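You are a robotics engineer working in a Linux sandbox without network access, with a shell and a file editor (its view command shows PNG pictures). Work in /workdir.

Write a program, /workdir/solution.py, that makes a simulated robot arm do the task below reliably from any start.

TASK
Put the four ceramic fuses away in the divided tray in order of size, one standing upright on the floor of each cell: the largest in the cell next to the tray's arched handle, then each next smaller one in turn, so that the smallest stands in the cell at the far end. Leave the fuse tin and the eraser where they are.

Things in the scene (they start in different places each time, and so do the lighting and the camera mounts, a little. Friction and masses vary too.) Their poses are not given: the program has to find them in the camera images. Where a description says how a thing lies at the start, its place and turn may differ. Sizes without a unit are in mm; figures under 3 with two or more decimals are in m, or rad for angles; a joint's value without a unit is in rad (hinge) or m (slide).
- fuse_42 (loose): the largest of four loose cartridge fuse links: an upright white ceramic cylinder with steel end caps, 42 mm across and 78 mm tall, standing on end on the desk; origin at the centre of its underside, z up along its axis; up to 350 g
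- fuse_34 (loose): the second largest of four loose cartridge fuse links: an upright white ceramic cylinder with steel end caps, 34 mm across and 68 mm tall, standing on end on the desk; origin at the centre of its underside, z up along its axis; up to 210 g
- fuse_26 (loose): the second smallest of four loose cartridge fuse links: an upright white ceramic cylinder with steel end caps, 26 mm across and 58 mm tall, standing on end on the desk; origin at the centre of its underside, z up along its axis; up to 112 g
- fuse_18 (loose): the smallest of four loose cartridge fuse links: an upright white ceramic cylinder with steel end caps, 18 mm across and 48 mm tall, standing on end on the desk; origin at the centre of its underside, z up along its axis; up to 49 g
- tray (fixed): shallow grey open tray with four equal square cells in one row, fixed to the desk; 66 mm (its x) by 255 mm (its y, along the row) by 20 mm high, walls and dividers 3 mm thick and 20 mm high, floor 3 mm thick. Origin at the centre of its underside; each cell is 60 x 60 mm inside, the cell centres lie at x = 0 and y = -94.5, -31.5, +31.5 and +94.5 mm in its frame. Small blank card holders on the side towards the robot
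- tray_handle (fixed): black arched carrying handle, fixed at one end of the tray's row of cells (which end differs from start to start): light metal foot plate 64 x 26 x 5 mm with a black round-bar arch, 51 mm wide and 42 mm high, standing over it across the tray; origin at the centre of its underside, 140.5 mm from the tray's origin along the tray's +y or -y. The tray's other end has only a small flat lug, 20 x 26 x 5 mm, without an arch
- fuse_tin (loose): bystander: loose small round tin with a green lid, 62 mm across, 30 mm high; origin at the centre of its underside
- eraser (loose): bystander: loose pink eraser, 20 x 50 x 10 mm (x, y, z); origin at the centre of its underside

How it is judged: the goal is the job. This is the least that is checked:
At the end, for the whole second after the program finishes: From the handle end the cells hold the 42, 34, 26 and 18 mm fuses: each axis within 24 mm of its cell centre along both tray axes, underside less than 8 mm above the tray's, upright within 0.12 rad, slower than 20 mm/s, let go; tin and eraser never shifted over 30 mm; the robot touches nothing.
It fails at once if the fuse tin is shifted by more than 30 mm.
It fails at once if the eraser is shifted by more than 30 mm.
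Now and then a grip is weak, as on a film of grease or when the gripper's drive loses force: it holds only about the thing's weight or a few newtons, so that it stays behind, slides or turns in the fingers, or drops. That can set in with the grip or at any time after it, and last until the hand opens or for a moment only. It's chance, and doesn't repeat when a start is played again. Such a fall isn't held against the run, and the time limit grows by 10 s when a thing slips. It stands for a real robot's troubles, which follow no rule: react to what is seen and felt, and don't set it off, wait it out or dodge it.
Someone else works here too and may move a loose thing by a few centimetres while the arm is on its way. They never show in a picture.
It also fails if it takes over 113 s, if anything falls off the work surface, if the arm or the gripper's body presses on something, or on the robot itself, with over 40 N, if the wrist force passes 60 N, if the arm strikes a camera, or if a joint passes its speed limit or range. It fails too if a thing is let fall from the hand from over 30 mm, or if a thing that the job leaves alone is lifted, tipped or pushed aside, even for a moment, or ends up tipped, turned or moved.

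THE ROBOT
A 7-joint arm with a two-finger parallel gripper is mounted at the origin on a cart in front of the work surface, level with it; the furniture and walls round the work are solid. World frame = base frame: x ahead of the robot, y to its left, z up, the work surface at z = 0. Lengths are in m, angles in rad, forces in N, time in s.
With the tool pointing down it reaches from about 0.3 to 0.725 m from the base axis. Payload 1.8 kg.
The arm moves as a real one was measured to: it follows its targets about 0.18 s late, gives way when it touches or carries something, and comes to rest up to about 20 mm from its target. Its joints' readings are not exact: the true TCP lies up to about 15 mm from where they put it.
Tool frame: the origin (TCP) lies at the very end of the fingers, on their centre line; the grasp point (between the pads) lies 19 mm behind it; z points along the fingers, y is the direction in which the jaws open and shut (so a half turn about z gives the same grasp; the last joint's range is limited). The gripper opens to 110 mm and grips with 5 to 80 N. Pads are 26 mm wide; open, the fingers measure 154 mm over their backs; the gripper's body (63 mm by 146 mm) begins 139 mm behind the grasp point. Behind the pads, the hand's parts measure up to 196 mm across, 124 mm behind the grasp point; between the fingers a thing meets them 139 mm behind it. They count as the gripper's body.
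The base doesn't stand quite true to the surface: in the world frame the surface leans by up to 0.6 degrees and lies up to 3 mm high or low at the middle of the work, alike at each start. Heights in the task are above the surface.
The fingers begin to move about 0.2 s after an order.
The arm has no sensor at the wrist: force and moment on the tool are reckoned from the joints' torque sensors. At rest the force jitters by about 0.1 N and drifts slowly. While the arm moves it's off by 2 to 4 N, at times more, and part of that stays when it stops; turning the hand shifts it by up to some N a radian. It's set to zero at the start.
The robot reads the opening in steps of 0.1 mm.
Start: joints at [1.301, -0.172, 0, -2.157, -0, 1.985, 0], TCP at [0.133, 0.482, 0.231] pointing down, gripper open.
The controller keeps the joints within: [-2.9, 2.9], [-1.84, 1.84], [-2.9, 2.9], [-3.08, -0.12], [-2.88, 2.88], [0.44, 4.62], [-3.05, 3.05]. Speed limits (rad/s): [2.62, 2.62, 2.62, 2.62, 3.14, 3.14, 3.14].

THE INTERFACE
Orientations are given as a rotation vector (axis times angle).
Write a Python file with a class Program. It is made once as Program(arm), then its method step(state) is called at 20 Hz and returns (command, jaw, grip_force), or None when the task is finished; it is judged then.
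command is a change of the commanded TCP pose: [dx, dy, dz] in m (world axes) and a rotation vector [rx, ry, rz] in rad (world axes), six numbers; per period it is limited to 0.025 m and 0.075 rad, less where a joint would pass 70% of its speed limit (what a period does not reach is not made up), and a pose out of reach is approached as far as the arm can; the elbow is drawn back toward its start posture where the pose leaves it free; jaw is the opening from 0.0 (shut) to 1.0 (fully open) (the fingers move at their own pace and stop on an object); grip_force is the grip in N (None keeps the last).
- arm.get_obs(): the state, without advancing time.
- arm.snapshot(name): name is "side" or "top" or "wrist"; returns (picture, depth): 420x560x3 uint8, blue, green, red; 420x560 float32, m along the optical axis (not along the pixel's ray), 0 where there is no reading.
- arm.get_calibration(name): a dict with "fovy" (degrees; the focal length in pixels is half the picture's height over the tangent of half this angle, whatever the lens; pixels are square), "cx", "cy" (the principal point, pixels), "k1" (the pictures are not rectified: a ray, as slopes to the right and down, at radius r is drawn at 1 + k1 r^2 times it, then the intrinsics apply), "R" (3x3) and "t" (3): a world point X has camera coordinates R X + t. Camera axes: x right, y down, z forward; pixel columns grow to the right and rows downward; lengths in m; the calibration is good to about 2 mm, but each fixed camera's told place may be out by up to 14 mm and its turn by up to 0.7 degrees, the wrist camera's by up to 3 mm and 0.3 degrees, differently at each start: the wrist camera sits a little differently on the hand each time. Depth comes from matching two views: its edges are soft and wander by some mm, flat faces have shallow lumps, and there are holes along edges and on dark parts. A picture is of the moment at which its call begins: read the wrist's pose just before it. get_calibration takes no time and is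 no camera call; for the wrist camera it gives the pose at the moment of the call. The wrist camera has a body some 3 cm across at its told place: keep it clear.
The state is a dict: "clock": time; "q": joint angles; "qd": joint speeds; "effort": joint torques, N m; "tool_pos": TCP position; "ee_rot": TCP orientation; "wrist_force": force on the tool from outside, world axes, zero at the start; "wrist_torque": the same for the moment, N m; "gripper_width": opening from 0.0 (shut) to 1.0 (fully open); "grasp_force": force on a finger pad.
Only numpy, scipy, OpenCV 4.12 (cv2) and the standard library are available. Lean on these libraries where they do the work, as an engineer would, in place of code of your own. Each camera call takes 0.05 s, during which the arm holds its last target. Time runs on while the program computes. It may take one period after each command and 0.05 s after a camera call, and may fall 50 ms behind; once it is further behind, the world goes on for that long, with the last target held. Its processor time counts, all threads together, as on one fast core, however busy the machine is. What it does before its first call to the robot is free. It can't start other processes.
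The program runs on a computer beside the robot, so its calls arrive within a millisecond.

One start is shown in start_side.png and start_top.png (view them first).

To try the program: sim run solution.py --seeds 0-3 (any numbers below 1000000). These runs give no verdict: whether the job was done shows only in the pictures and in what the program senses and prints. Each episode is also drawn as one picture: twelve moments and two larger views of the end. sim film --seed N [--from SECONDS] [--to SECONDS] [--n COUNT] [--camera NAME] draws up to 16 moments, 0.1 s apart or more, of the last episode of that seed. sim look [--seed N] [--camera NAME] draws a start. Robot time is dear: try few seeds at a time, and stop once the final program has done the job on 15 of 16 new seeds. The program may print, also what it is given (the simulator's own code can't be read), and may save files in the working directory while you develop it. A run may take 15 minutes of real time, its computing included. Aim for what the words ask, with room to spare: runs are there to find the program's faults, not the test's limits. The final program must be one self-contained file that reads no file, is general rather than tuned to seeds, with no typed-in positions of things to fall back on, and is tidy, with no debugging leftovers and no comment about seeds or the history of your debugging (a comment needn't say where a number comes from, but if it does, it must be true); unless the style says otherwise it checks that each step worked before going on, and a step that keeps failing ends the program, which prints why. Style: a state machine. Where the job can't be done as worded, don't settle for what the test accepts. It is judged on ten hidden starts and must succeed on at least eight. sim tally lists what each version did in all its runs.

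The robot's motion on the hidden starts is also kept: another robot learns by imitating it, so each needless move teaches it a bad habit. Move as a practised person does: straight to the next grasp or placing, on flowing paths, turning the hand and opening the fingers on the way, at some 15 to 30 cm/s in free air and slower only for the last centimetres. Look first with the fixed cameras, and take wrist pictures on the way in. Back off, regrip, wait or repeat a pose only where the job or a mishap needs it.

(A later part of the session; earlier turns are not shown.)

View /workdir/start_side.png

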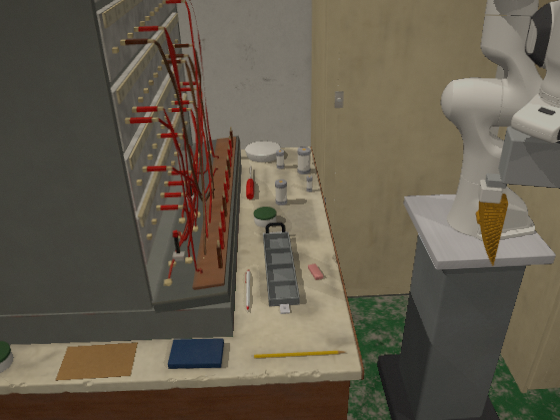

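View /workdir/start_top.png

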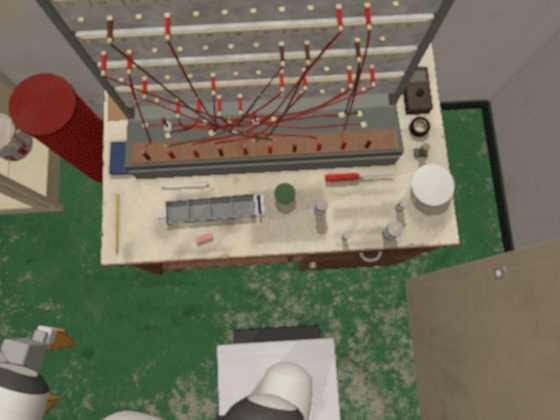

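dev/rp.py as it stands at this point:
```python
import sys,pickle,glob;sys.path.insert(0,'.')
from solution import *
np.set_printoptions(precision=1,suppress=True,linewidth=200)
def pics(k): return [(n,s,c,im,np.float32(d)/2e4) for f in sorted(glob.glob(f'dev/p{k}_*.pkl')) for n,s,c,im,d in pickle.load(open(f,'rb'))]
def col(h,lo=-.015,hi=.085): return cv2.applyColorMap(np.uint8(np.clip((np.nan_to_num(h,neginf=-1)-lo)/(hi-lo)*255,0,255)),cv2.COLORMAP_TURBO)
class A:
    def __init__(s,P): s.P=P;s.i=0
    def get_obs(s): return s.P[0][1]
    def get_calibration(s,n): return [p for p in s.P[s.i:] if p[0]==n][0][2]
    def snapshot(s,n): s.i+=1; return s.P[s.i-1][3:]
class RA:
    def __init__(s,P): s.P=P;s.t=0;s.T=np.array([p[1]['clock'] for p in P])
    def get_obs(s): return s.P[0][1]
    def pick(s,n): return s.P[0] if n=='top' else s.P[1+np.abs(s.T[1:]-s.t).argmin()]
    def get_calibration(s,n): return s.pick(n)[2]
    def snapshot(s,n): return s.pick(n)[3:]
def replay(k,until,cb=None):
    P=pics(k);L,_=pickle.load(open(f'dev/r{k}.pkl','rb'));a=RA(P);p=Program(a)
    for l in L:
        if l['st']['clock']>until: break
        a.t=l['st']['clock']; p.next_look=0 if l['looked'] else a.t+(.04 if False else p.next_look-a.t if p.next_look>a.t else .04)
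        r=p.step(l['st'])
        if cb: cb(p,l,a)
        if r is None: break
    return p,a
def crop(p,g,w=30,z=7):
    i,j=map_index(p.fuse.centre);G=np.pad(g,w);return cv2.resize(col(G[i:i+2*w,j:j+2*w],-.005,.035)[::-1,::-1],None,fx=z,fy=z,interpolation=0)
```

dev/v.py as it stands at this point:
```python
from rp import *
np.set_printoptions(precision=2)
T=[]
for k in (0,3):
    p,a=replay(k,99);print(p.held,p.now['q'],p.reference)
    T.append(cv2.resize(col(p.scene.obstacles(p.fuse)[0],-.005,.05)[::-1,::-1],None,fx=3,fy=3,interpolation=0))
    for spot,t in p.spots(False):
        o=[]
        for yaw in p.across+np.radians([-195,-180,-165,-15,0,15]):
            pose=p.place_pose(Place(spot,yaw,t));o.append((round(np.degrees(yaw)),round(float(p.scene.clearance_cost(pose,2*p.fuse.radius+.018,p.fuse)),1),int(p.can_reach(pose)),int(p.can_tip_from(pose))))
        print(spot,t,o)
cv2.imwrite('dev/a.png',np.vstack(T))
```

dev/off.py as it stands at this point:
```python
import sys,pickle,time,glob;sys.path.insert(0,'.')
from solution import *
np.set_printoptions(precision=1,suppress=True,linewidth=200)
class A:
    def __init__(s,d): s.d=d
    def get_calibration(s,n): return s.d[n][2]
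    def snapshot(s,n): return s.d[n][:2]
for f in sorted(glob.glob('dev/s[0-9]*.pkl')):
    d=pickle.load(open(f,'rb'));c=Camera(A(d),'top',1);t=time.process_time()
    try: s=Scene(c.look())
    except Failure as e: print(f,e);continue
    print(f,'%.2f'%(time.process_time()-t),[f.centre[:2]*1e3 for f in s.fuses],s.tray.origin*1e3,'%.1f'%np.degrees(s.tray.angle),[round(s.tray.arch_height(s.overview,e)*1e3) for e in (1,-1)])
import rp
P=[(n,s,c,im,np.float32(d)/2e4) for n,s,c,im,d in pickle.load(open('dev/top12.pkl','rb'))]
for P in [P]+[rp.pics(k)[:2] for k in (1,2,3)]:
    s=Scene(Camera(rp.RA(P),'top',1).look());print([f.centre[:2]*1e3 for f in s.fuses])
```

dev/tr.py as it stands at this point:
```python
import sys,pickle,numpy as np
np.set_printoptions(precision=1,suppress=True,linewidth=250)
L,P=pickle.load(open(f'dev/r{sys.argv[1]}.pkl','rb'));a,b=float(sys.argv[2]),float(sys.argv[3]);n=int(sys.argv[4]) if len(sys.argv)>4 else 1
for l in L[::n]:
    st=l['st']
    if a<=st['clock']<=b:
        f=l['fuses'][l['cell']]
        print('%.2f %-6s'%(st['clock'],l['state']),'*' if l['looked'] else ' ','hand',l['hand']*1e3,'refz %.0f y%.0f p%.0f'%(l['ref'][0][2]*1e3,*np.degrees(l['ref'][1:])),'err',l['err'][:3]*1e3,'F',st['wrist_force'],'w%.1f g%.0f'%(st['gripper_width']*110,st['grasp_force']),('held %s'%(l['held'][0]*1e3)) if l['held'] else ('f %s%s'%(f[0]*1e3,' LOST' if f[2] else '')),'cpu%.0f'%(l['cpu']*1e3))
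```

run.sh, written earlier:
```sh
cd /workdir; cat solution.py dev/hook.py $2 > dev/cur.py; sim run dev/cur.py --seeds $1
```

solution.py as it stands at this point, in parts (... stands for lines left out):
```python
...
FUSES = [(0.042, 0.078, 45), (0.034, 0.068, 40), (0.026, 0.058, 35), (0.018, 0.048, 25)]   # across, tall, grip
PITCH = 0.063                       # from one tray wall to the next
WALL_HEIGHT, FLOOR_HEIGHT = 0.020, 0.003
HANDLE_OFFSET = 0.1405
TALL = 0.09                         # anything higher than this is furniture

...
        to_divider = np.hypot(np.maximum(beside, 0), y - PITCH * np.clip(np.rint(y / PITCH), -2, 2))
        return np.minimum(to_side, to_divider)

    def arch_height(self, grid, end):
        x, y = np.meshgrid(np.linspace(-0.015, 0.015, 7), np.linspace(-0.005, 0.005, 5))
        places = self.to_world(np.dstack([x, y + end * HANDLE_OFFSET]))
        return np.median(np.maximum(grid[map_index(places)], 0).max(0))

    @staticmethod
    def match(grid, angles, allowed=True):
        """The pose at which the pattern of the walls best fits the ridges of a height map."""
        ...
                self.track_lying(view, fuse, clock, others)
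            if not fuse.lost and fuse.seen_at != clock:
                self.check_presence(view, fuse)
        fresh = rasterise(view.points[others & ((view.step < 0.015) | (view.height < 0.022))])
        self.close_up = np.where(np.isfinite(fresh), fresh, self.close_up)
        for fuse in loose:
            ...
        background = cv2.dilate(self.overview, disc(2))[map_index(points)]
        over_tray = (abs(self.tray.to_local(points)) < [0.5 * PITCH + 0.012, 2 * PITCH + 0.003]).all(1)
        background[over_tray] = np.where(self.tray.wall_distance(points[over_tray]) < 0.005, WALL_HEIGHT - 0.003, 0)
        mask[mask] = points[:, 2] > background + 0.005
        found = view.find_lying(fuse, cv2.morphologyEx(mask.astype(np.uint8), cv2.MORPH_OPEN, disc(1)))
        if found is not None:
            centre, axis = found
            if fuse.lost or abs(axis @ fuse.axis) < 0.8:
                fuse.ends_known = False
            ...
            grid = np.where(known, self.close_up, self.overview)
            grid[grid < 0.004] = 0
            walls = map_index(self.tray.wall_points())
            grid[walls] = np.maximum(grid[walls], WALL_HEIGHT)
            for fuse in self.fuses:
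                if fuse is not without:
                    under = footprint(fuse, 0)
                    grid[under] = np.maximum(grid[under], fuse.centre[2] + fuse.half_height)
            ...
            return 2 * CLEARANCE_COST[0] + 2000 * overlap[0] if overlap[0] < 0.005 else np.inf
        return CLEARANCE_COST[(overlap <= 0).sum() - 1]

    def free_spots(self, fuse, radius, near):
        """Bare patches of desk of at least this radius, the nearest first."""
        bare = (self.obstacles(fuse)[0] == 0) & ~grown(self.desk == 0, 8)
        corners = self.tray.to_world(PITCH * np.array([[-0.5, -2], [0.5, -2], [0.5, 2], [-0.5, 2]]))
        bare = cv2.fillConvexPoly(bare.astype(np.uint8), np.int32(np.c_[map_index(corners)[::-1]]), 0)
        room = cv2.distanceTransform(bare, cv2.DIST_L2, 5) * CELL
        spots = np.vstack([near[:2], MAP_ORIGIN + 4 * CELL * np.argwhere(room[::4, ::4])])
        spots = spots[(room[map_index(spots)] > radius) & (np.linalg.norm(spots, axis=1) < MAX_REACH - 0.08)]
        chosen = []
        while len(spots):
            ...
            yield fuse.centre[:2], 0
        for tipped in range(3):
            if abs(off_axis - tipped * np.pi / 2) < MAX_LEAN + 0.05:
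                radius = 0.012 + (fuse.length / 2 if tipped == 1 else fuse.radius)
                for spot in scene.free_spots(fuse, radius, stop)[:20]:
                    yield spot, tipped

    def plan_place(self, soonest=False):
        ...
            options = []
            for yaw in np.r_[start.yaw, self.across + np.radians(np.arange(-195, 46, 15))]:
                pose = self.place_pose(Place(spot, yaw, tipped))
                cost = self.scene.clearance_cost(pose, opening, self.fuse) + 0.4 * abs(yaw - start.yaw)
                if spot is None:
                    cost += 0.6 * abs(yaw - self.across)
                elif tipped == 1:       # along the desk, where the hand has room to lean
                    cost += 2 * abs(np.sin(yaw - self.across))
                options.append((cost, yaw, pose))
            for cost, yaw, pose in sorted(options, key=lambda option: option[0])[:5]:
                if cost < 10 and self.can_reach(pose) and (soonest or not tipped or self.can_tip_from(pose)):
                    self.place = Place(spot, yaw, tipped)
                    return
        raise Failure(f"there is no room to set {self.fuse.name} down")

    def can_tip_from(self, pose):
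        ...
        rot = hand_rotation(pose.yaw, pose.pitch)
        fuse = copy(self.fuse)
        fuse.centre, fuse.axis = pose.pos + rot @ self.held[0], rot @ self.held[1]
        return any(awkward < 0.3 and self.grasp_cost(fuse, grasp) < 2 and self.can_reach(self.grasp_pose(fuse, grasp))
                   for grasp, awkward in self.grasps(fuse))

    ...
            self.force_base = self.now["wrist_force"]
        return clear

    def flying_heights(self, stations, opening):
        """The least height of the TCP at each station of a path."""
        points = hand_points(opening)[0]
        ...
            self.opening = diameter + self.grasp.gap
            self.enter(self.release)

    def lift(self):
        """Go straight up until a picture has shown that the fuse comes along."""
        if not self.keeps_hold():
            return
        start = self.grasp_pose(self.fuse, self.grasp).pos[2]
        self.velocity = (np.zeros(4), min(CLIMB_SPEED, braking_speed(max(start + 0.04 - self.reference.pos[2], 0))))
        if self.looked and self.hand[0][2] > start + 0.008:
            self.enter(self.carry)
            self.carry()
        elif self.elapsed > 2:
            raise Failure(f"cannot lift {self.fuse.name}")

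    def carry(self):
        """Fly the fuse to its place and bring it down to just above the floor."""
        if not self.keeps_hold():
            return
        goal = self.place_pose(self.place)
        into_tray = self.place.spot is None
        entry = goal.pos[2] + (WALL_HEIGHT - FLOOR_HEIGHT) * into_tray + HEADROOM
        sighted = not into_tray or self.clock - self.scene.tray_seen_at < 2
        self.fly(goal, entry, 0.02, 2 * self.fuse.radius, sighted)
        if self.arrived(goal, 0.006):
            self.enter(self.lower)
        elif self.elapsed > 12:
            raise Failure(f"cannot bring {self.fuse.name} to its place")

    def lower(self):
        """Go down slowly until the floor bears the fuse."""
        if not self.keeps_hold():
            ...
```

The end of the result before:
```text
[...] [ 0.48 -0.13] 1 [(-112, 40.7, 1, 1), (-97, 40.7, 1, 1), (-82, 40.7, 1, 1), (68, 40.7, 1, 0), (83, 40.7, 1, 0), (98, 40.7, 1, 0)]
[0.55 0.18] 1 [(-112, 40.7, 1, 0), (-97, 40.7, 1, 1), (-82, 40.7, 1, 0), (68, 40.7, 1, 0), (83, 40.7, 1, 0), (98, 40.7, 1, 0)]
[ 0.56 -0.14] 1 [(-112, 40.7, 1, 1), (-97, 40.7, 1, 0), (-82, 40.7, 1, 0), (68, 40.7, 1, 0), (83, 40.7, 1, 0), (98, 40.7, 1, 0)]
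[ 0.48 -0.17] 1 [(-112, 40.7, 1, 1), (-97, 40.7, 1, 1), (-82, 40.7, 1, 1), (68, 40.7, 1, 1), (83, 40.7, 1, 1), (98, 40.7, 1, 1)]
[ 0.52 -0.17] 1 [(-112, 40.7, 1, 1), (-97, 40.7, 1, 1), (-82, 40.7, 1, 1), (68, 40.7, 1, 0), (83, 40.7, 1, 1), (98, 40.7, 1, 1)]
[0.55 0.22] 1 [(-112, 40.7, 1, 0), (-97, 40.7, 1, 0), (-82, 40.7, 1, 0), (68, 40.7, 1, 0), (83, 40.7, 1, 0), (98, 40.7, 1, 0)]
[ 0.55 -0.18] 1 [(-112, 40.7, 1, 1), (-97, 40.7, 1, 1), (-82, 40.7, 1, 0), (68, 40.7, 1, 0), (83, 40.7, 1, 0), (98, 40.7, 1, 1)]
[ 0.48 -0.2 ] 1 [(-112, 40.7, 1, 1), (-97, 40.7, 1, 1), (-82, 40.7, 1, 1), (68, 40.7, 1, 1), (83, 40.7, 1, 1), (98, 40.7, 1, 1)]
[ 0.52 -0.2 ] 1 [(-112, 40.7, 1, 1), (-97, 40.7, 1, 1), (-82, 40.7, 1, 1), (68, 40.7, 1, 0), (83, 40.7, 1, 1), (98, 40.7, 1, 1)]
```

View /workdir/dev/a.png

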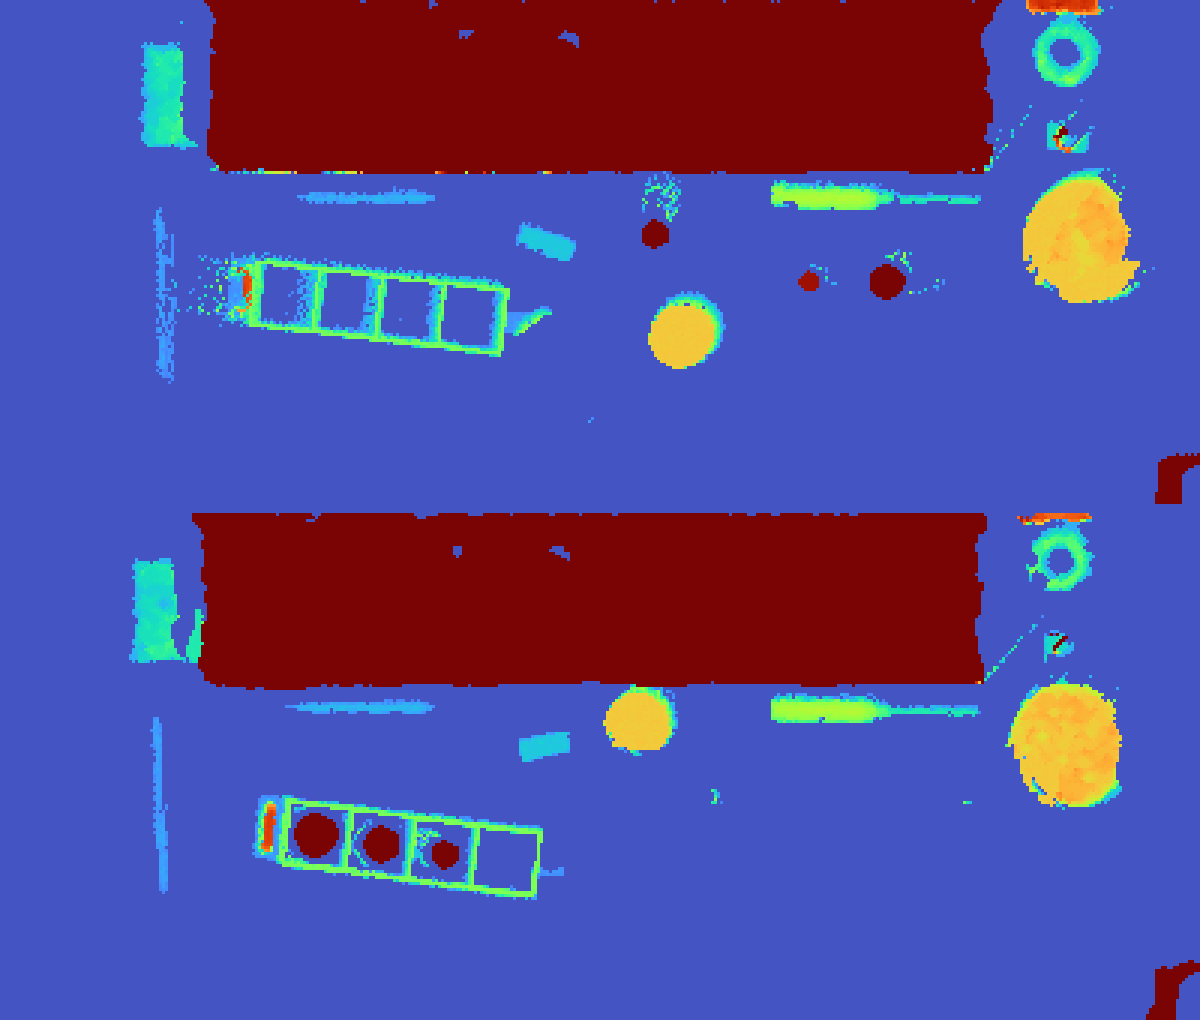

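```bash
cd /workdir; python3 - <<'E'
exec(open('dev/ed.py').read())
rep("others & ((view.step < 0.015) | (view.height < 0.022))","others & (view.step < 0.015)")
rep("""            grid[walls] = np.maximum(grid[walls], WALL_HEIGHT)
""","""            grid[walls] = np.maximum(grid[walls], WALL_HEIGHT)
            grid[map_index(self.tray.arch_points(1))] = HANDLE_HEIGHT
""")
rep("HANDLE_OFFSET = 0.1405","HANDLE_OFFSET, HANDLE_HEIGHT = 0.1405, 0.042")
between("    def arch_height(","    @staticmethod",'''    def arch_points(self, end):
        x, y = np.meshgrid(np.linspace(-0.025, 0.025, 21), np.linspace(-0.005, 0.005, 5))
        return self.to_world(np.dstack([x, y + end * HANDLE_OFFSET]))

    def arch_height(self, grid, end):
        return np.median(grid[map_index(self.arch_points(end))].max(0))

''')
rep("""        mask[mask] = points[:, 2] > background + 0.005
""","""        background[grown(self.overview > TALL, 4)[map_index(points)]] = TALL
        wanted = fuse.lost or np.linalg.norm(points - fuse.centre, axis=1) < 0.1
        mask[mask] = (points[:, 2] > background + 0.005) & wanted
""")
rep("""        if found is not None:
            centre, axis = found""","""        if found is not None and self.overview[map_index(found[0])] < TALL:
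            centre, axis = found""")
rep("""                radius = 0.012 + (fuse.length / 2 if tipped == 1 else fuse.radius)
                for spot in scene.free_spots(fuse, radius, stop)[:20]:
""","""                for spot in scene.free_spots(fuse, stop)[:30]:
""")
rep("def free_spots(self, fuse, radius, near):","def free_spots(self, fuse, near):")
rep('"""Bare patches of desk of at least this radius, the nearest first."""','"""Bare patches of desk, away from its edge, on which the fuse could stand; the nearest first."""')
rep("room[map_index(spots)] > radius)","room[map_index(spots)] > fuse.radius + 0.012)")
rep("""                cost = self.scene.clearance_cost(pose, opening, self.fuse) + 0.4 * abs(yaw - start.yaw)
""","""                cost = 0.4 * abs(yaw - start.yaw) + self.scene.clearance_cost(
                    pose._replace(pos=pose.pos + 0.003 * UP), opening, self.fuse)
""")
rep("""key=lambda option: option[0])[:5]:
                if cost < 10 and self.can_reach(pose) and (soonest or not tipped or self.can_tip_from(pose)):
                    self.place = Place(spot, yaw, tipped)
                    return
""","""key=lambda option: option[0]):
                if cost < (4 if spot is None and abs(pose.pitch) > 0.15 else 10) and self.can_reach(pose):
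                    if not tipped or self.can_tip_from(pose):
                        self.place = Place(spot, yaw, tipped)
                        return
""")
rep("""        return any(awkward < 0.3""","""        if self.scene.obstacles(self.fuse)[0][footprint(fuse, 3)].any():
            return False
        return any(awkward < 0.3""")
between("    def lift(self):","    def lower(self):",'''    def lift(self):
        """Go straight up until a picture has shown that the fuse comes along."""
        if not self.keeps_hold():
            return
        self.fly_to_place()
        start = self.grasp_pose(self.fuse, self.grasp).pos[2]
        if self.looked and self.hand[0][2] > start + 0.006:
            self.enter(self.carry)
        elif self.elapsed > 2:
            raise Failure(f"cannot lift {self.fuse.name}")
        else:
            least = braking_speed(max(start + 0.025 - self.reference.pos[2], 0))
            self.velocity = (np.zeros(4), max(self.velocity[1], least))

    def carry(self):
        """Fly the fuse to its place and bring it down to just above the floor."""
        if not self.keeps_hold():
            return
        if self.arrived(self.fly_to_place(), 0.006):
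            self.enter(self.lower)
        elif self.elapsed > 12:
            raise Failure(f"cannot bring {self.fuse.name} to its place")

''')
rep("""    def flying_heights(self""",'''    def fly_to_place(self):
        goal = self.place_pose(self.place)
        into_tray = self.place.spot is None
        entry = goal.pos[2] + (WALL_HEIGHT - FLOOR_HEIGHT) * into_tray + HEADROOM
        sighted = not into_tray or self.clock - self.scene.tray_seen_at < 2
        self.fly(goal, entry, 0.02, 2 * self.fuse.radius, sighted)
        return goal

    def flying_heights(self''')
rep("        if not self.keeps_hold():\n            return\n        self.fly_to_place()","        if not self.keeps_hold() or self.rescuing:\n            return\n        self.fly_to_place()")
save()
E
cat > dev/v.py <<'E'
from rp import *
for k,t in ((0,16.6),(3,29.8)):
    p,a=replay(k,t);print(p.state.__name__,p.place)
E
python3 dev/v.py; python3 dev/off.py | cut -c120-; rm dev/r[0-9]*.pkl dev/p[0-9]*.pkl; bash dev/run.sh 20-23 dev/drop.py
```

```text
The grip on the 42 mm fuse is failing; setting it down.
Dropped the 42 mm fuse.
reach Place(spot=array([ 0.5, -0.3]), yaw=np.float64(0.928067653039392), tipped=0)
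The grip on the 42 mm fuse is failing; setting it down.
The fingers slid off the 42 mm fuse; gripping again.
reach Place(spot=array([0.5, 0. ]), yaw=np.float64(1.447673266947919), tipped=0)
.6 191.9] 171.4 [32, 0]
.1 188.3] 173.2 [34, 0]
65.3 155.3] 181.7 [29, 0]
71.9 253.5] 188.1 [32, 0]
.8 234. ] -4.8 [32, 0]
71.2 246.1] 171.7 [32, 0]
.8 123.7] -2.8 [31, 0]
88.1 231.7] 176.0 [34, 0]




seed 20: ran (43.24 s, 0.74 s of it while the program computed)
  peaks (forces smoothed over 0.04 s; joint_speed as a share of its limit): {'wrist_N': 7.22, 'joint_speed': 0.64}; upsets: ['fuse_42 was moved 26 mm at 3.0 s']
  printed:
    inject {'cell': 2, 'frac': 0.4, 't': None}
    0.1 reach 42   | 4.5 grip 42  yaw 106 pitch 0 gap 36 cost 0.0 | 8.1 release 42 slid 0.2  |
    8.5 reach 34   | 11.2 grip 34  yaw 91 pitch 0 gap 36 cost 0.0 | 14.2 release 34 slid 3.1  |
    14.6 reach 26   | 17.7 grip 26  yaw 91 pitch 0 gap 36 cost 0.0 | The grip on the 26 mm fuse is failing; setting it down.
    Dropped the 26 mm fuse.
    19.7 release 26 slid 2.2  |
    20.1 search 26   | 20.8 find_top 26   | 23.0 reach 26   | 28.0 grip 26  yaw 150 pitch 45 gap 30 cost 0.0 | 33.1 release 26 slid 0.4  |
    33.4 reach 18   | 37.2 grip 18  yaw 98 pitch 0 gap 36 cost 0.0 | 40.5 release 18 slid 0.3  |
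    40.8 inspect 18   | All four fuses stand in their cells.
    41.7 end 18   | final [array([-2.6, -2.6,  3.2]), array([-1.8, -0.3,  3.2]), array([ 3. , -2.3,  3. ]), array([-3.5, -2.7,  2.8])]
    log 1
seed 21: ran (48.62 s, 0.87 s of it while the program computed)
  peaks (forces smoothed over 0.04 s; joint_speed as a share of its limit): {'wrist_N': 8.53, 'joint_speed': 0.52}
  printed:
    inject {'cell': 2, 'frac': 0.37, 't': None}
    0.1 reach 42   | 5.0 grip 42  yaw 83 pitch 0 gap 36 cost 0.0 | The hand has met something; backing off.
    9.0 back_off 42   | 10.4 release 42 slid 0.3  |
    10.7 reach 34   | 14.0 grip 34  yaw 83 pitch 0 gap 36 cost 0.0 | 17.3 release 34 slid 0.3  |
    17.6 reach 26   | 20.0 grip 26  yaw 83 pitch 0 gap 36 cost 0.0 | The grip on the 26 mm fuse is failing; setting it down.
    Dropped the 26 mm fuse.
    21.9 release 26 slid 3.7  |
    22.3 search 26   | 22.8 reach 26   | 24.9 grip 26  yaw 86 pitch 0 gap 30 cost 0.6 | 30.1 release 26 slid 0.0  |
    30.4 reach 26   | 33.4 grip 26  yaw -96 pitch -35 gap 30 cost 3.0 | 37.1 release 26 slid 1.3  |
    37.4 reach 18   | 42.2 grip 18  yaw 83 pitch 0 gap 36 cost 0.0 | The hand has met something; backing off.
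    44.4 back_off 18   | 45.8 release 18 slid 0.6  |
    46.2 inspect 18   | All four fuses stand in their cells.
    47.0 end 18   | final [array([ 0.6, -2.2,  3.1]), array([-1.3, -2.3,  3. ]), array([-1.1, 11.2,  3. ]), array([-1.1,  1.9,  2.9])]
    log 2
seed 22: ran (41.26 s, 0.61 s of it while the program computed)
  peaks (forces smoothed over 0.04 s; joint_speed as a share of its limit): {'wrist_N': 9.98, 'joint_speed': 0.49}
  printed:
    inject {'cell': 2, 'frac': 0.37, 't': None}
    0.1 reach 42   | 4.7 grip 42  yaw 47 pitch 0 gap 36 cost 0.0 | 8.7 release 42 slid 0.2  |
    9.0 reach 34   | 11.7 grip 34  yaw 93 pitch 0 gap 36 cost 0.0 | 14.6 release 34 slid 0.2  |
    14.9 reach 26   | 17.6 grip 26  yaw 92 pitch 0 gap 36 cost 0.0 | The fingers slid off the 26 mm fuse; gripping again.
    18.3 release 26 slid 0.2  |
    18.8 reach 26   | 19.6 grip 26  yaw 92 pitch 0 gap 36 cost 0.0 | The grip on the 26 mm fuse is failing; setting it down.
    Dropped the 26 mm fuse.
    21.4 release 26 slid 2.4  |
    21.9 search 26   | 22.6 find_top 26   | 23.8 reach 26   | 27.3 grip 26  yaw 143 pitch 55 gap 12 cost 0.2 | No firm hold on the 26 mm fuse; gripping again.
    27.6 release 26 slid 0.0  |
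    27.9 reach 26   | 28.6 grip 26  yaw 142 pitch 55 gap 20 cost 0.6 | 32.5 release 26 slid 0.6  |
    32.8 reach 18   | 35.5 grip 18  yaw 85 pitch 0 gap 36 cost 0.2 | 38.5 release 18 slid 0.4  |
    38.9 inspect 18   | All four fuses stand in their cells.
    39.7 end 18   | final [array([-0.9, -1.2,  3.1]), array([-2. , -0.4,  3. ]), array([-2.1,  7.9,  2.9]), array([-3.9, -1.6,  2.9])]
    log 3
seed 23: ran (32.29 s, 0.59 s of it while the program computed)
  peaks (forces smoothed over 0.04 s; joint_speed as a share of its limit): {'wrist_N': 7.4, 'joint_speed': 0.48}; upsets: ['fuse_42 was moved 27 mm at 3.3 s']
  printed:
    inject {'cell': 3, 'frac': 0.38, 't': None}
    0.1 reach 42   | 6.2 grip 42  yaw 8 pitch 0 gap 36 cost 0.0 | 9.6 release 42 slid 0.2  |
    9.9 reach 34   | 13.0 grip 34  yaw 83 pitch 0 gap 36 cost 0.0 | 17.1 release 34 slid 0.3  |
    17.5 reach 26   | 19.8 grip 26  yaw 83 pitch 0 gap 36 cost 0.0 | 23.1 release 26 slid 0.3  |
    23.4 reach 18   | 26.4 grip 18  yaw 83 pitch 0 gap 36 cost 0.0 | The grip on the 18 mm fuse is failing; setting it down.
    Dropped the 18 mm fuse.
    28.5 release 18 slid 0.2  |
    28.9 search 18   | 29.5 find_top 18   | 30.5 reach 18   | Stopped: there is no room to grasp the 18 mm fuse.
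    final [array([1.9, 1.1, 3. ]), array([-4.8,  1.2,  3. ]), array([-6.1, -2.2,  3. ]), array([-72.6, 256.7, -15.9])]
    log 0
seed 20 drawn, picture: /workdir/pics/film_38_20.png
seed 21 drawn, picture: /workdir/pics/film_38_21.png
seed 22 drawn, picture: /workdir/pics/film_38_22.png
seed 23 drawn, picture: /workdir/pics/film_38_23.png
4 run
```

View /workdir/pics/film_38_23.png

```bash
cd /workdir; python3 dev/tr.py 2 8.2 9.4 | cut -c1-170; echo; python3 dev/tr.py 2 43.6 44.6 | cut -c1-170;echo; python3 dev/tr.py 0 3 6.3 2| cut -c1-170; echo; python3 dev/tr.py 1 11.5 14.3 2| cut -c1-170;echo; python3 dev/tr.py 3 18 18.5| cut -c1-170
```

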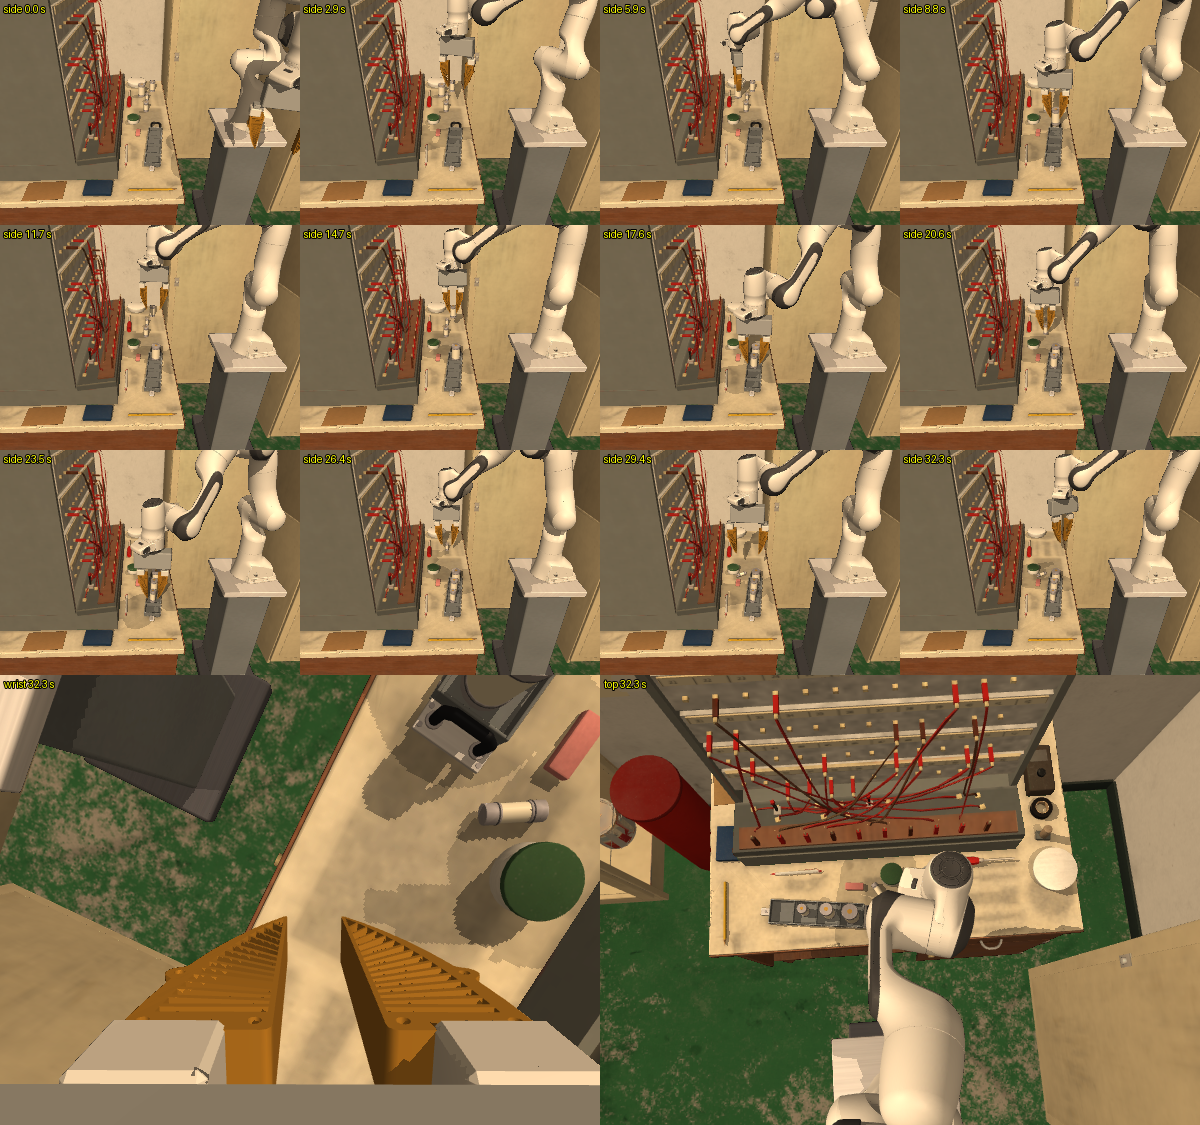

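```text
8.24 carry    hand [512.7 212.5  83.2] refz 72 y84 p-0 err [ 6.3 -1.8  3.8] F [ 1.7  2.3 -3.3] w39.2 g45 held [ 1.2  0.  -3.9] cpu1
8.29 carry  * hand [513.2 220.9  78.3] refz 68 y84 p-0 err [ 6.7 -2.6  5.2] F [ 0.9  2.8 -3. ] w39.2 g45 held [ 1.1  0.  -3.9] cpu95
8.39 carry    hand [514.2 232.3  71.6] refz 64 y84 p-0 err [ 6.9 -3.   6. ] F [ 0.7  0.4 -2.4] w39.2 g45 held [ 1.1  0.  -3.9] cpu0
8.44 carry    hand [514.7 235.5  69.4] refz 57 y84 p-0 err [ 6.9 -1.9  5.3] F [ 0.8  0.2 -2.4] w39.2 g45 held [ 1.1  0.  -3.9] cpu0
8.49 carry  * hand [515.4 237.4  67.6] refz 53 y84 p-0 err [ 6.6 -0.9  4.4] F [ 0.9  0.2 -1. ] w39.2 g45 held [ 1.1  0.  -4. ] cpu59
8.59 carry    hand [517.3 238.7  64. ] refz 49 y84 p-0 err [5.  1.  1.2] F [ 0.9 -0.4 -1.1] w39.2 g45 held [ 1.1  0.  -4. ] cpu0
8.64 carry    hand [518.2 238.7  61.7] refz 45 y84 p-0 err [ 4.2  2.  -0.6] F [ 1.4 -0.5 -1.5] w39.2 g45 held [ 1.1  0.  -4. ] cpu1
8.69 carry  * hand [518.9 238.6  59.2] refz 41 y84 p-0 err [ 3.6  2.7 -1.3] F [ 1.9 -0.2 -2. ] w39.2 g45 held [ 1.2  0.  -3.9] cpu190
8.79 lower    hand [520.1 238.8  53. ] refz 40 y84 p-0 err [ 2.4  3.3 -1.7] F [ 1.9 -1.  -1.4] w39.2 g45 held [ 1.2  0.  -3.9] cpu0
8.84 lower    hand [520.4 239.1  49.6] refz 38 y84 p-0 err [ 2.1  3.2 -1.6] F [ 2.1 -0.8 -1.3] w39.2 g45 held [ 1.2  0.  -3.9] cpu0
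8.89 lower  * hand [520.5 239.6  46.1] refz 35 y84 p-0 err [ 2.1  2.9 -0.8] F [ 2.   0.3 -2.5] w39.2 g45 held [ 1.1  0.  -3.9] cpu131
8.99 lower    hand [520.2 240.7  40.4] refz 34 y84 p-0 err [2.3 1.8 1. ] F [ 1.2  2.4 -2.5] w39.2 g45 held [ 1.1  0.  -3.9] cpu0
9.04 back_off   hand [520.1 241.3  38.4] refz 44 y84 p-0 err [2.4 1.3 1.1] F [-4.2 -1.9 19.6] w39.2 g45 held [ 1.1  0.  -3.9] cpu0
9.09 back_off * hand [521.  241.6  38.9] refz 50 y84 p-0 err [-0.9 -0.3  2.3] F [ 1.5  2.8 -1.2] w39.2 g45 held [ 1.2  0.  -4. ] cpu159
9.19 back_off   hand [521.7 241.9  39.1] refz 54 y84 p-0 err [-1.6 -0.6  4.1] F [ 1.   2.9 -2.8] w39.2 g45 held [ 1.2  0.  -4. ] cpu1
9.24 back_off   hand [522.4 242.1  40. ] refz 60 y84 p-0 err [-2.3 -0.8  4.3] F [ 1.5  2.6 -3.3] w39.2 g45 held [ 1.2  0.  -4. ] cpu1
9.29 back_off * hand [523.6 242.3  41.5] refz 66 y84 p-0 err [-3.6 -1.   4.6] F [ 1.3  1.1 -3.7] w39.2 g45 held [ 1.  0. -4.] cpu170
9.39 back_off   hand [526.  242.4  47.4] refz 70 y84 p-0 err [-5.9 -1.1  5.2] F [ 2.4  1.7 -0.7] w39.2 g45 held [ 1.  0. -4.] cpu0

43.62 carry  * hand [488.7  36.   73.7] refz 62 y84 p0 err [  3.7 -10.3   0.2] F [ 3.   4.8 -1.1] w14.9 g25 held [-0.   0.   2.5] cpu38
43.73 carry    hand [489.6  46.4  68.3] refz 62 y84 p0 err [ 5.3 -8.9  1.2] F [ 1.6  2.4 -0.6] w14.9 g25 held [-0.   0.   2.5] cpu1
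43.77 carry    hand [490.5  48.4  65.5] refz 56 y84 p0 err [ 5.4 -6.   1.4] F [ 1.5  1.6 -1.8] w14.9 g25 held [-0.   0.   2.5] cpu0
43.83 carry  * hand [491.5  49.2  63. ] refz 48 y84 p0 err [ 5.2 -3.4  2. ] F [ 1.5  1.8 -1.4] w14.9 g25 held [0.2 0.  2.5] cpu52
43.92 carry    hand [494.3  50.   59.2] refz 44 y84 p0 err [ 3.3 -0.3  2.3] F [ 1.8  1.5 -1. ] w14.9 g25 held [0.2 0.  2.5] cpu4
43.98 carry    hand [495.5  50.3  56.7] refz 39 y84 p0 err [2.4 0.6 1.3] F [0.5 1.8 0.3] w14.9 g25 held [0.2 0.  2.5] cpu0
44.02 carry  * hand [496.7  50.6  53.8] refz 35 y84 p0 err [1.6 1.1 0.5] F [1.7 1.5 0.3] w14.9 g25 held [0.3 0.  2.6] cpu39
44.12 lower    hand [498.5  51.6  46.5] refz 33 y84 p0 err [ 0.3  0.6 -0.1] F [ 1.1  1.4 -0.6] w14.9 g25 held [0.3 0.  2.6] cpu3
44.17 lower    hand [498.7  52.6  42.7] refz 30 y84 p0 err [ 0.2 -0.2 -0.1] F [ 1.6  1.4 -0.6] w14.9 g25 held [0.3 0.  2.6] cpu2
44.23 lower  * hand [498.7  53.6  39. ] refz 28 y84 p0 err [ 0.3 -1.1  0.5] F [1.9 0.2 0.9] w14.9 g25 held [0.1 0.  2.5] cpu39
44.33 lower    hand [498.4  55.1  32.9] refz 27 y84 p0 err [ 0.6 -2.5  1.7] F [1.7 0.2 0.3] w14.9 g25 held [0.1 0.  2.5] cpu1
44.38 lower    hand [498.2  55.5  30.8] refz 24 y84 p0 err [ 0.8 -2.9  1.7] F [2.2 1.  0.9] w14.9 g25 held [0.1 0.  2.5] cpu0
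44.42 back_off * hand [498.3  55.7  29.4] refz 35 y84 p0 err [ 0.7 -3.   1.5] F [-1.3  1.1 15.3] w14.9 g25 held [0.4 0.  2.3] cpu43
44.52 back_off   hand [499.4  55.6  29.6] refz 39 y84 p0 err [-1.1  0.1  3.6] F [0.2 0.9 5.2] w14.9 g25 held [0.4 0.  2.3] cpu0
44.58 back_off   hand [499.6  55.6  29.7] refz 45 y84 p0 err [-1.3  0.1  4.5] F [0.2 0.8 3.8] w14.9 g25 held [0.4 0.  2.3] cpu1

3.04 reach    hand [477.  -42.  195.3] refz 174 y69 p0 err [ 2.4 -0.6 -2.2] F [-1.4  1.1 -0.6] w78.0 g0 f [ 531.5 -312.6   39. ] cpu2
3.14 reach  * hand [480.5 -70.1 184.6] refz 161 y68 p0 err [ 4.2 -0.2  0.4] F [-2.3  1.5 -1.3] w78.0 g0 f [ 531.5 -312.6   39. ] cpu191
3.29 reach    hand [ 485.7 -108.6  168.7] refz 150 y68 p0 err [ 6.9 -3.8  3.2] F [-0.4 -0.  -0.1] w78.0 g0 f [ 531.5 -312.6   39. ] cpu3
3.44 reach    hand [ 494.6 -147.5  157.7] refz 140 y68 p0 err [ 5.7 -5.1  2. ] F [-0.9  1.9  0.1] w78.0 g0 f [ 531.5 -312.6   39. ] cpu1
3.54 reach  * hand [ 500.8 -175.3  151.5] refz 127 y67 p0 err [ 4.7 -5.  -0.1] F [-2.8  1.7  1. ] w78.0 g0 f [ 531.5 -312.6   39. ] cpu101
3.69 reach    hand [ 509.8 -217.9  140.5] refz 117 y67 p0 err [ 3.8 -4.6 -2.3] F [-2.6  2.4  0.1] w78.0 g0 f [ 531.5 -312.6   39. ] cpu0
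3.84 reach    hand [ 516.  -259.   127.6] refz 113 y72 p0 err [ 4.6 -1.  -1.6] F [-0.5 -1.1 -0.1] w78.0 g0 f [ 531.5 -312.6   39. ] cpu2
3.94 reach  * hand [ 517.7 -282.4  118.5] refz 115 y77 p0 err [6.8 1.9 0.4] F [ 1.1 -0.4  0.5] w78.0 g0 f [ 556.6 -304.5   38.9] cpu180
4.14 reach  * hand [ 519.9 -303.7  106.4] refz 131 y71 p0 err [8.4 3.4 6.1] F [-1.2  3.   0.9] w78.0 g0 f [ 555.9 -304.6   38.9] cpu135
4.29 reach    hand [ 528.1 -306.5  115. ] refz 136 y64 p0 err [2.4 1.1 5.9] F [-1.4  2.1 -1.5] w78.0 g0 f [ 555.9 -304.6   38.9] cpu5
4.44 reach    hand [ 537.2 -306.7  132.1] refz 138 y58 p0 err [-4.1  0.3 -1. ] F [-1.1  0.9 -0.6] w78.0 g0 f [ 555.6 -304.8   38.9] cpu0
4.54 reach  * hand [ 540.3 -306.3  138.9] refz 135 y50 p0 err [-5.3 -0.1 -3.8] F [ 1.   2.3 -0.7] w78.0 g0 f [ 555.6 -305.    39. ] cpu144
4.69 reach    hand [ 541.1 -305.   139.2] refz 131 y44 p0 err [-3.2 -1.1 -2.6] F [-1.4  0.2  1.7] w78.0 g0 f [ 555.6 -305.    39. ] cpu0
4.84 reach    hand [ 541.3 -303.   136.3] refz 126 y37 p0 err [-0.6 -2.8 -2.6] F [-1.6 -1.6  1. ] w78.0 g0 f [ 555.7 -305.1   38.9] cpu2
4.94 reach  * hand [ 540.5 -302.   132.6] refz 120 y29 p0 err [ 2.  -3.6 -2.2] F [-0.5 -1.1  1.6] w78.0 g0 f [ 555.7 -305.    38.9] cpu113
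5.09 reach    hand [ 540.  -301.6  125.3] refz 114 y23 p0 err [ 5.5 -3.7 -0.8] F [-1.2  0.5  0.5] w78.0 g0 f [ 555.7 -305.    38.9] cpu2
5.24 reach    hand [ 542.2 -303.1  117.8] refz 109 y16 p0 err [ 6.  -1.8  0.9] F [-1.4 -1.8  1.2] w78.0 g0 f [ 555.5 -304.8   38.9] cpu2
5.34 reach  * hand [ 544.3 -303.6  113.1] refz 103 y11 p0 err [ 5.9 -1.1  1.4] F [-0.9 -0.5  1.4] w78.0 g0 f [ 556.  -305.    38.9] cpu163
5.49 reach    hand [ 548.7 -303.1  107.6] refz 84 y9 p0 err [ 4.1 -1.1  0.7] F [-2.5 -2.4 -0.2] w78.0 g0 f [ 556.  -305.    38.9] cpu0
5.64 reach    hand [ 554.3 -302.9   98.9] refz 65 y8 p0 err [ 0.4 -1.2 -1.3] F [-2.1  0.8  1.9] w78.0 g0 f [ 555.6 -304.7   38.9] cpu0
5.74 reach  * hand [ 557.5 -303.9   85.7] refz 50 y8 p0 err [-2.2 -0.  -2.4] F [-2.2 -0.7  1.8] w78.0 g0 f [ 555.6 -304.7   38.9] cpu64
5.89 reach    hand [ 558.1 -306.8   60.9] refz 42 y8 p0 err [-2.7  3.   2. ] F [-2.8 -0.2 -2.1] w78.0 g0 f [ 555.6 -304.7   38.9] cpu2
6.04 reach    hand [ 556.5 -307.9   43.2] refz 38 y8 p0 err [-1.1  4.2  6.4] F [-2.3 -3.3  0.8] w78.0 g0 f [ 555.4 -304.3   38.9] cpu2
6.14 reach  * hand [ 556.  -307.1   38.4] refz 36 y8 p0 err [-0.6  3.5  4.8] F [-3.3 -4.7  0.6] w78.0 g0 f [ 555.2 -304.1   38.9] cpu45
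6.29 grip     hand [ 558.1 -305.8   36.6] refz 36 y8 p0 err [-2.8  2.4  1.4] F [-2.4 -3.1  0.8] w78.0 g0 f [ 555.2 -304.1   38.9] cpu3

11.58 lift     hand [ 462.1 -135.6   30.4] refz 26 y91 p0 err [-1.1  1.5 -3.9] F [-2.8  0.8  4.7] w31.3 g40 held [ 1.5 -0.  -3.8] cpu8
11.73 lift     hand [ 462.2 -135.6   30.4] refz 49 y91 p0 err [-1.3  1.5 -4.1] F [-2.9  1.3  6.2] w31.3 g40 held [ 1.4  0.  -4. ] cpu1
11.88 lift     hand [ 462.8 -134.7   32.6] refz 72 y91 p0 err [-1.9  0.7  2.6] F [-2.   0.2 -1. ] w31.3 g40 held [ 1.3  0.  -4. ] cpu3
12.03 carry    hand [ 463.2 -130.7   48.4] refz 82 y91 p0 err [-2.3 -3.3  9.2] F [-1.7 -1.  -1.3] w32.2 g9 held [ 1.1  0.  -4. ] cpu4
12.18 carry    hand [ 464.6 -124.2   72. ] refz 87 y91 p0 err [-2.9 -0.5  2.6] F [-4.2 -1.4 -0.6] w30.1 g40 held [ 1.2  0.  -1. ] cpu1
12.28 carry  * hand [ 466.3 -111.4   83.6] refz 88 y91 p0 err [-3.3  4.9 -2.3] F [-1.4 -3.5  0.6] w30.1 g40 held [ 1.1  0.  -1. ] cpu49
12.43 carry  * hand [471.7 -71.7  89.7] refz 88 y91 p0 err [-6.2  4.6 -4. ] F [-2.4  1.   0.8] w30.1 g40 held [ 1.1  0.  -1. ] cpu207
12.58 carry  * hand [472.5 -21.1  86.4] refz 88 y91 p0 err [-5.3 -4.5  0.3] F [-1.   0.4 -1.3] w30.1 g40 held [ 1.4  0.  -1. ] cpu190
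12.73 carry  * hand [470.6  22.7  84.7] refz 88 y91 p0 err [-1.8 -6.4  2.3] F [-1.4  0.5 -0.4] w30.1 g40 held [ 1.2  0.  -1. ] cpu75
12.88 carry  * hand [468.2  59.1  85. ] refz 88 y91 p0 err [ 2.1 -0.9  2.2] F [-0.7 -0.3 -0.2] w30.1 g40 held [ 1.4  0.  -1. ] cpu184
13.03 carry  * hand [470.   97.3  87.5] refz 86 y91 p0 err [ 2.1  2.9 -0.4] F [-1.8  1.2 -0.7] w30.1 g40 held [ 1.3  0.  -0.9] cpu189
13.18 carry  * hand [473.2 140.7  89.7] refz 79 y91 p0 err [ 0.8  1.2 -2.7] F [-0.3  1.4 -0. ] w30.1 g40 held [ 1.1  0.  -0.9] cpu187
13.33 carry  * hand [474.5 181.7  85.8] refz 71 y91 p0 err [ 1.5 -4.3 -2.6] F [-2.4  2.5  0.8] w30.1 g40 held [ 1.  0. -1.] cpu190
13.48 carry  * hand [472.4 205.3  75.1] refz 60 y91 p0 err [ 5.2 -4.9  1.6] F [-1.2  3.1  2. ] w30.1 g40 held [ 1.2  0.  -1. ] cpu54
13.63 carry  * hand [471.2 211.5  64.8] refz 52 y91 p0 err [7.5 0.1 4.4] F [-3.1  1.6  1.8] w30.1 g40 held [ 1.1  0.  -0.9] cpu58
13.78 carry  * hand [474.5 212.5  55.9] refz 43 y91 p0 err [4.8 3.  2.6] F [-1.2  0.1 -0.1] w30.1 g40 held [ 1.   0.  -0.9] cpu203
13.93 lower  * hand [477.2 214.2  48.7] refz 37 y91 p0 err [2.3 2.6 1.2] F [-1.8  0.2 -0.2] w30.1 g40 held [ 1.2  0.  -0.9] cpu136
14.08 lower  * hand [478.1 216.1  42.1] refz 33 y91 p0 err [1.4 1.1 0. ] F [-1.   1.3 -1.2] w30.1 g40 held [ 1.2  0.  -0.9] cpu125
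14.23 release * hand [478.1 217.3  37. ] refz 28 y91 p0 err [ 1.4 -0.2 -0.3] F [-0.8  1.5 -0.9] w30.1 g40 f [478.9 218.5  37.9] cpu156

18.03 lift   * hand [ 463.  -176.5   26.3] refz 32 y93 p0 err [-0.9  0.8 -2. ] F [-1.3 -0.   5. ] w23.1 g35 held [ 0.6  0.  -2.9] cpu229
18.13 lift     hand [ 463.  -176.6   26.2] refz 47 y93 p0 err [-0.9  0.9 -2.1] F [-1.5  0.3  5.5] w23.1 g35 held [ 0.6  0.  -2.9] cpu2
18.18 lift   * hand [ 463.1 -176.6   26.2] refz 60 y93 p0 err [-1.   0.9 -1.5] F [-0.3 -0.1  1.9] w23.3 g14 held [ 0.8  0.  -3.1] cpu76
18.28 lift     hand [ 464.4 -176.1   29.3] refz 69 y93 p0 err [-2.4  0.4  3.8] F [ 0.5 -0.  -0.5] w24.9 g3 held [ 0.8  0.  -3.1] cpu4
18.33 release * hand [ 465.6 -175.5   33.6] refz 70 y93 p0 err [-3.5 -0.2  6.8] F [ 0.7 -1.3  0.5] w24.8 g3 f [ 466.6 -175.2   29.3] cpu43
18.43 release   hand [ 467.3 -173.8   47.8] refz 70 y93 p0 err [-5.2 -1.9  7.1] F [-0.2  1.5 -0.8] w24.1 g3 f [ 466.6 -175.2   29.3] cpu1
18.48 release * hand [ 468.  -173.1   56.2] refz 70 y93 p0 err [-6.  -2.6  5.3] F [ 0.6 -1.4 -1.9] w22.8 g3 f [ 467.5 -175.    29.2] cpu42
```

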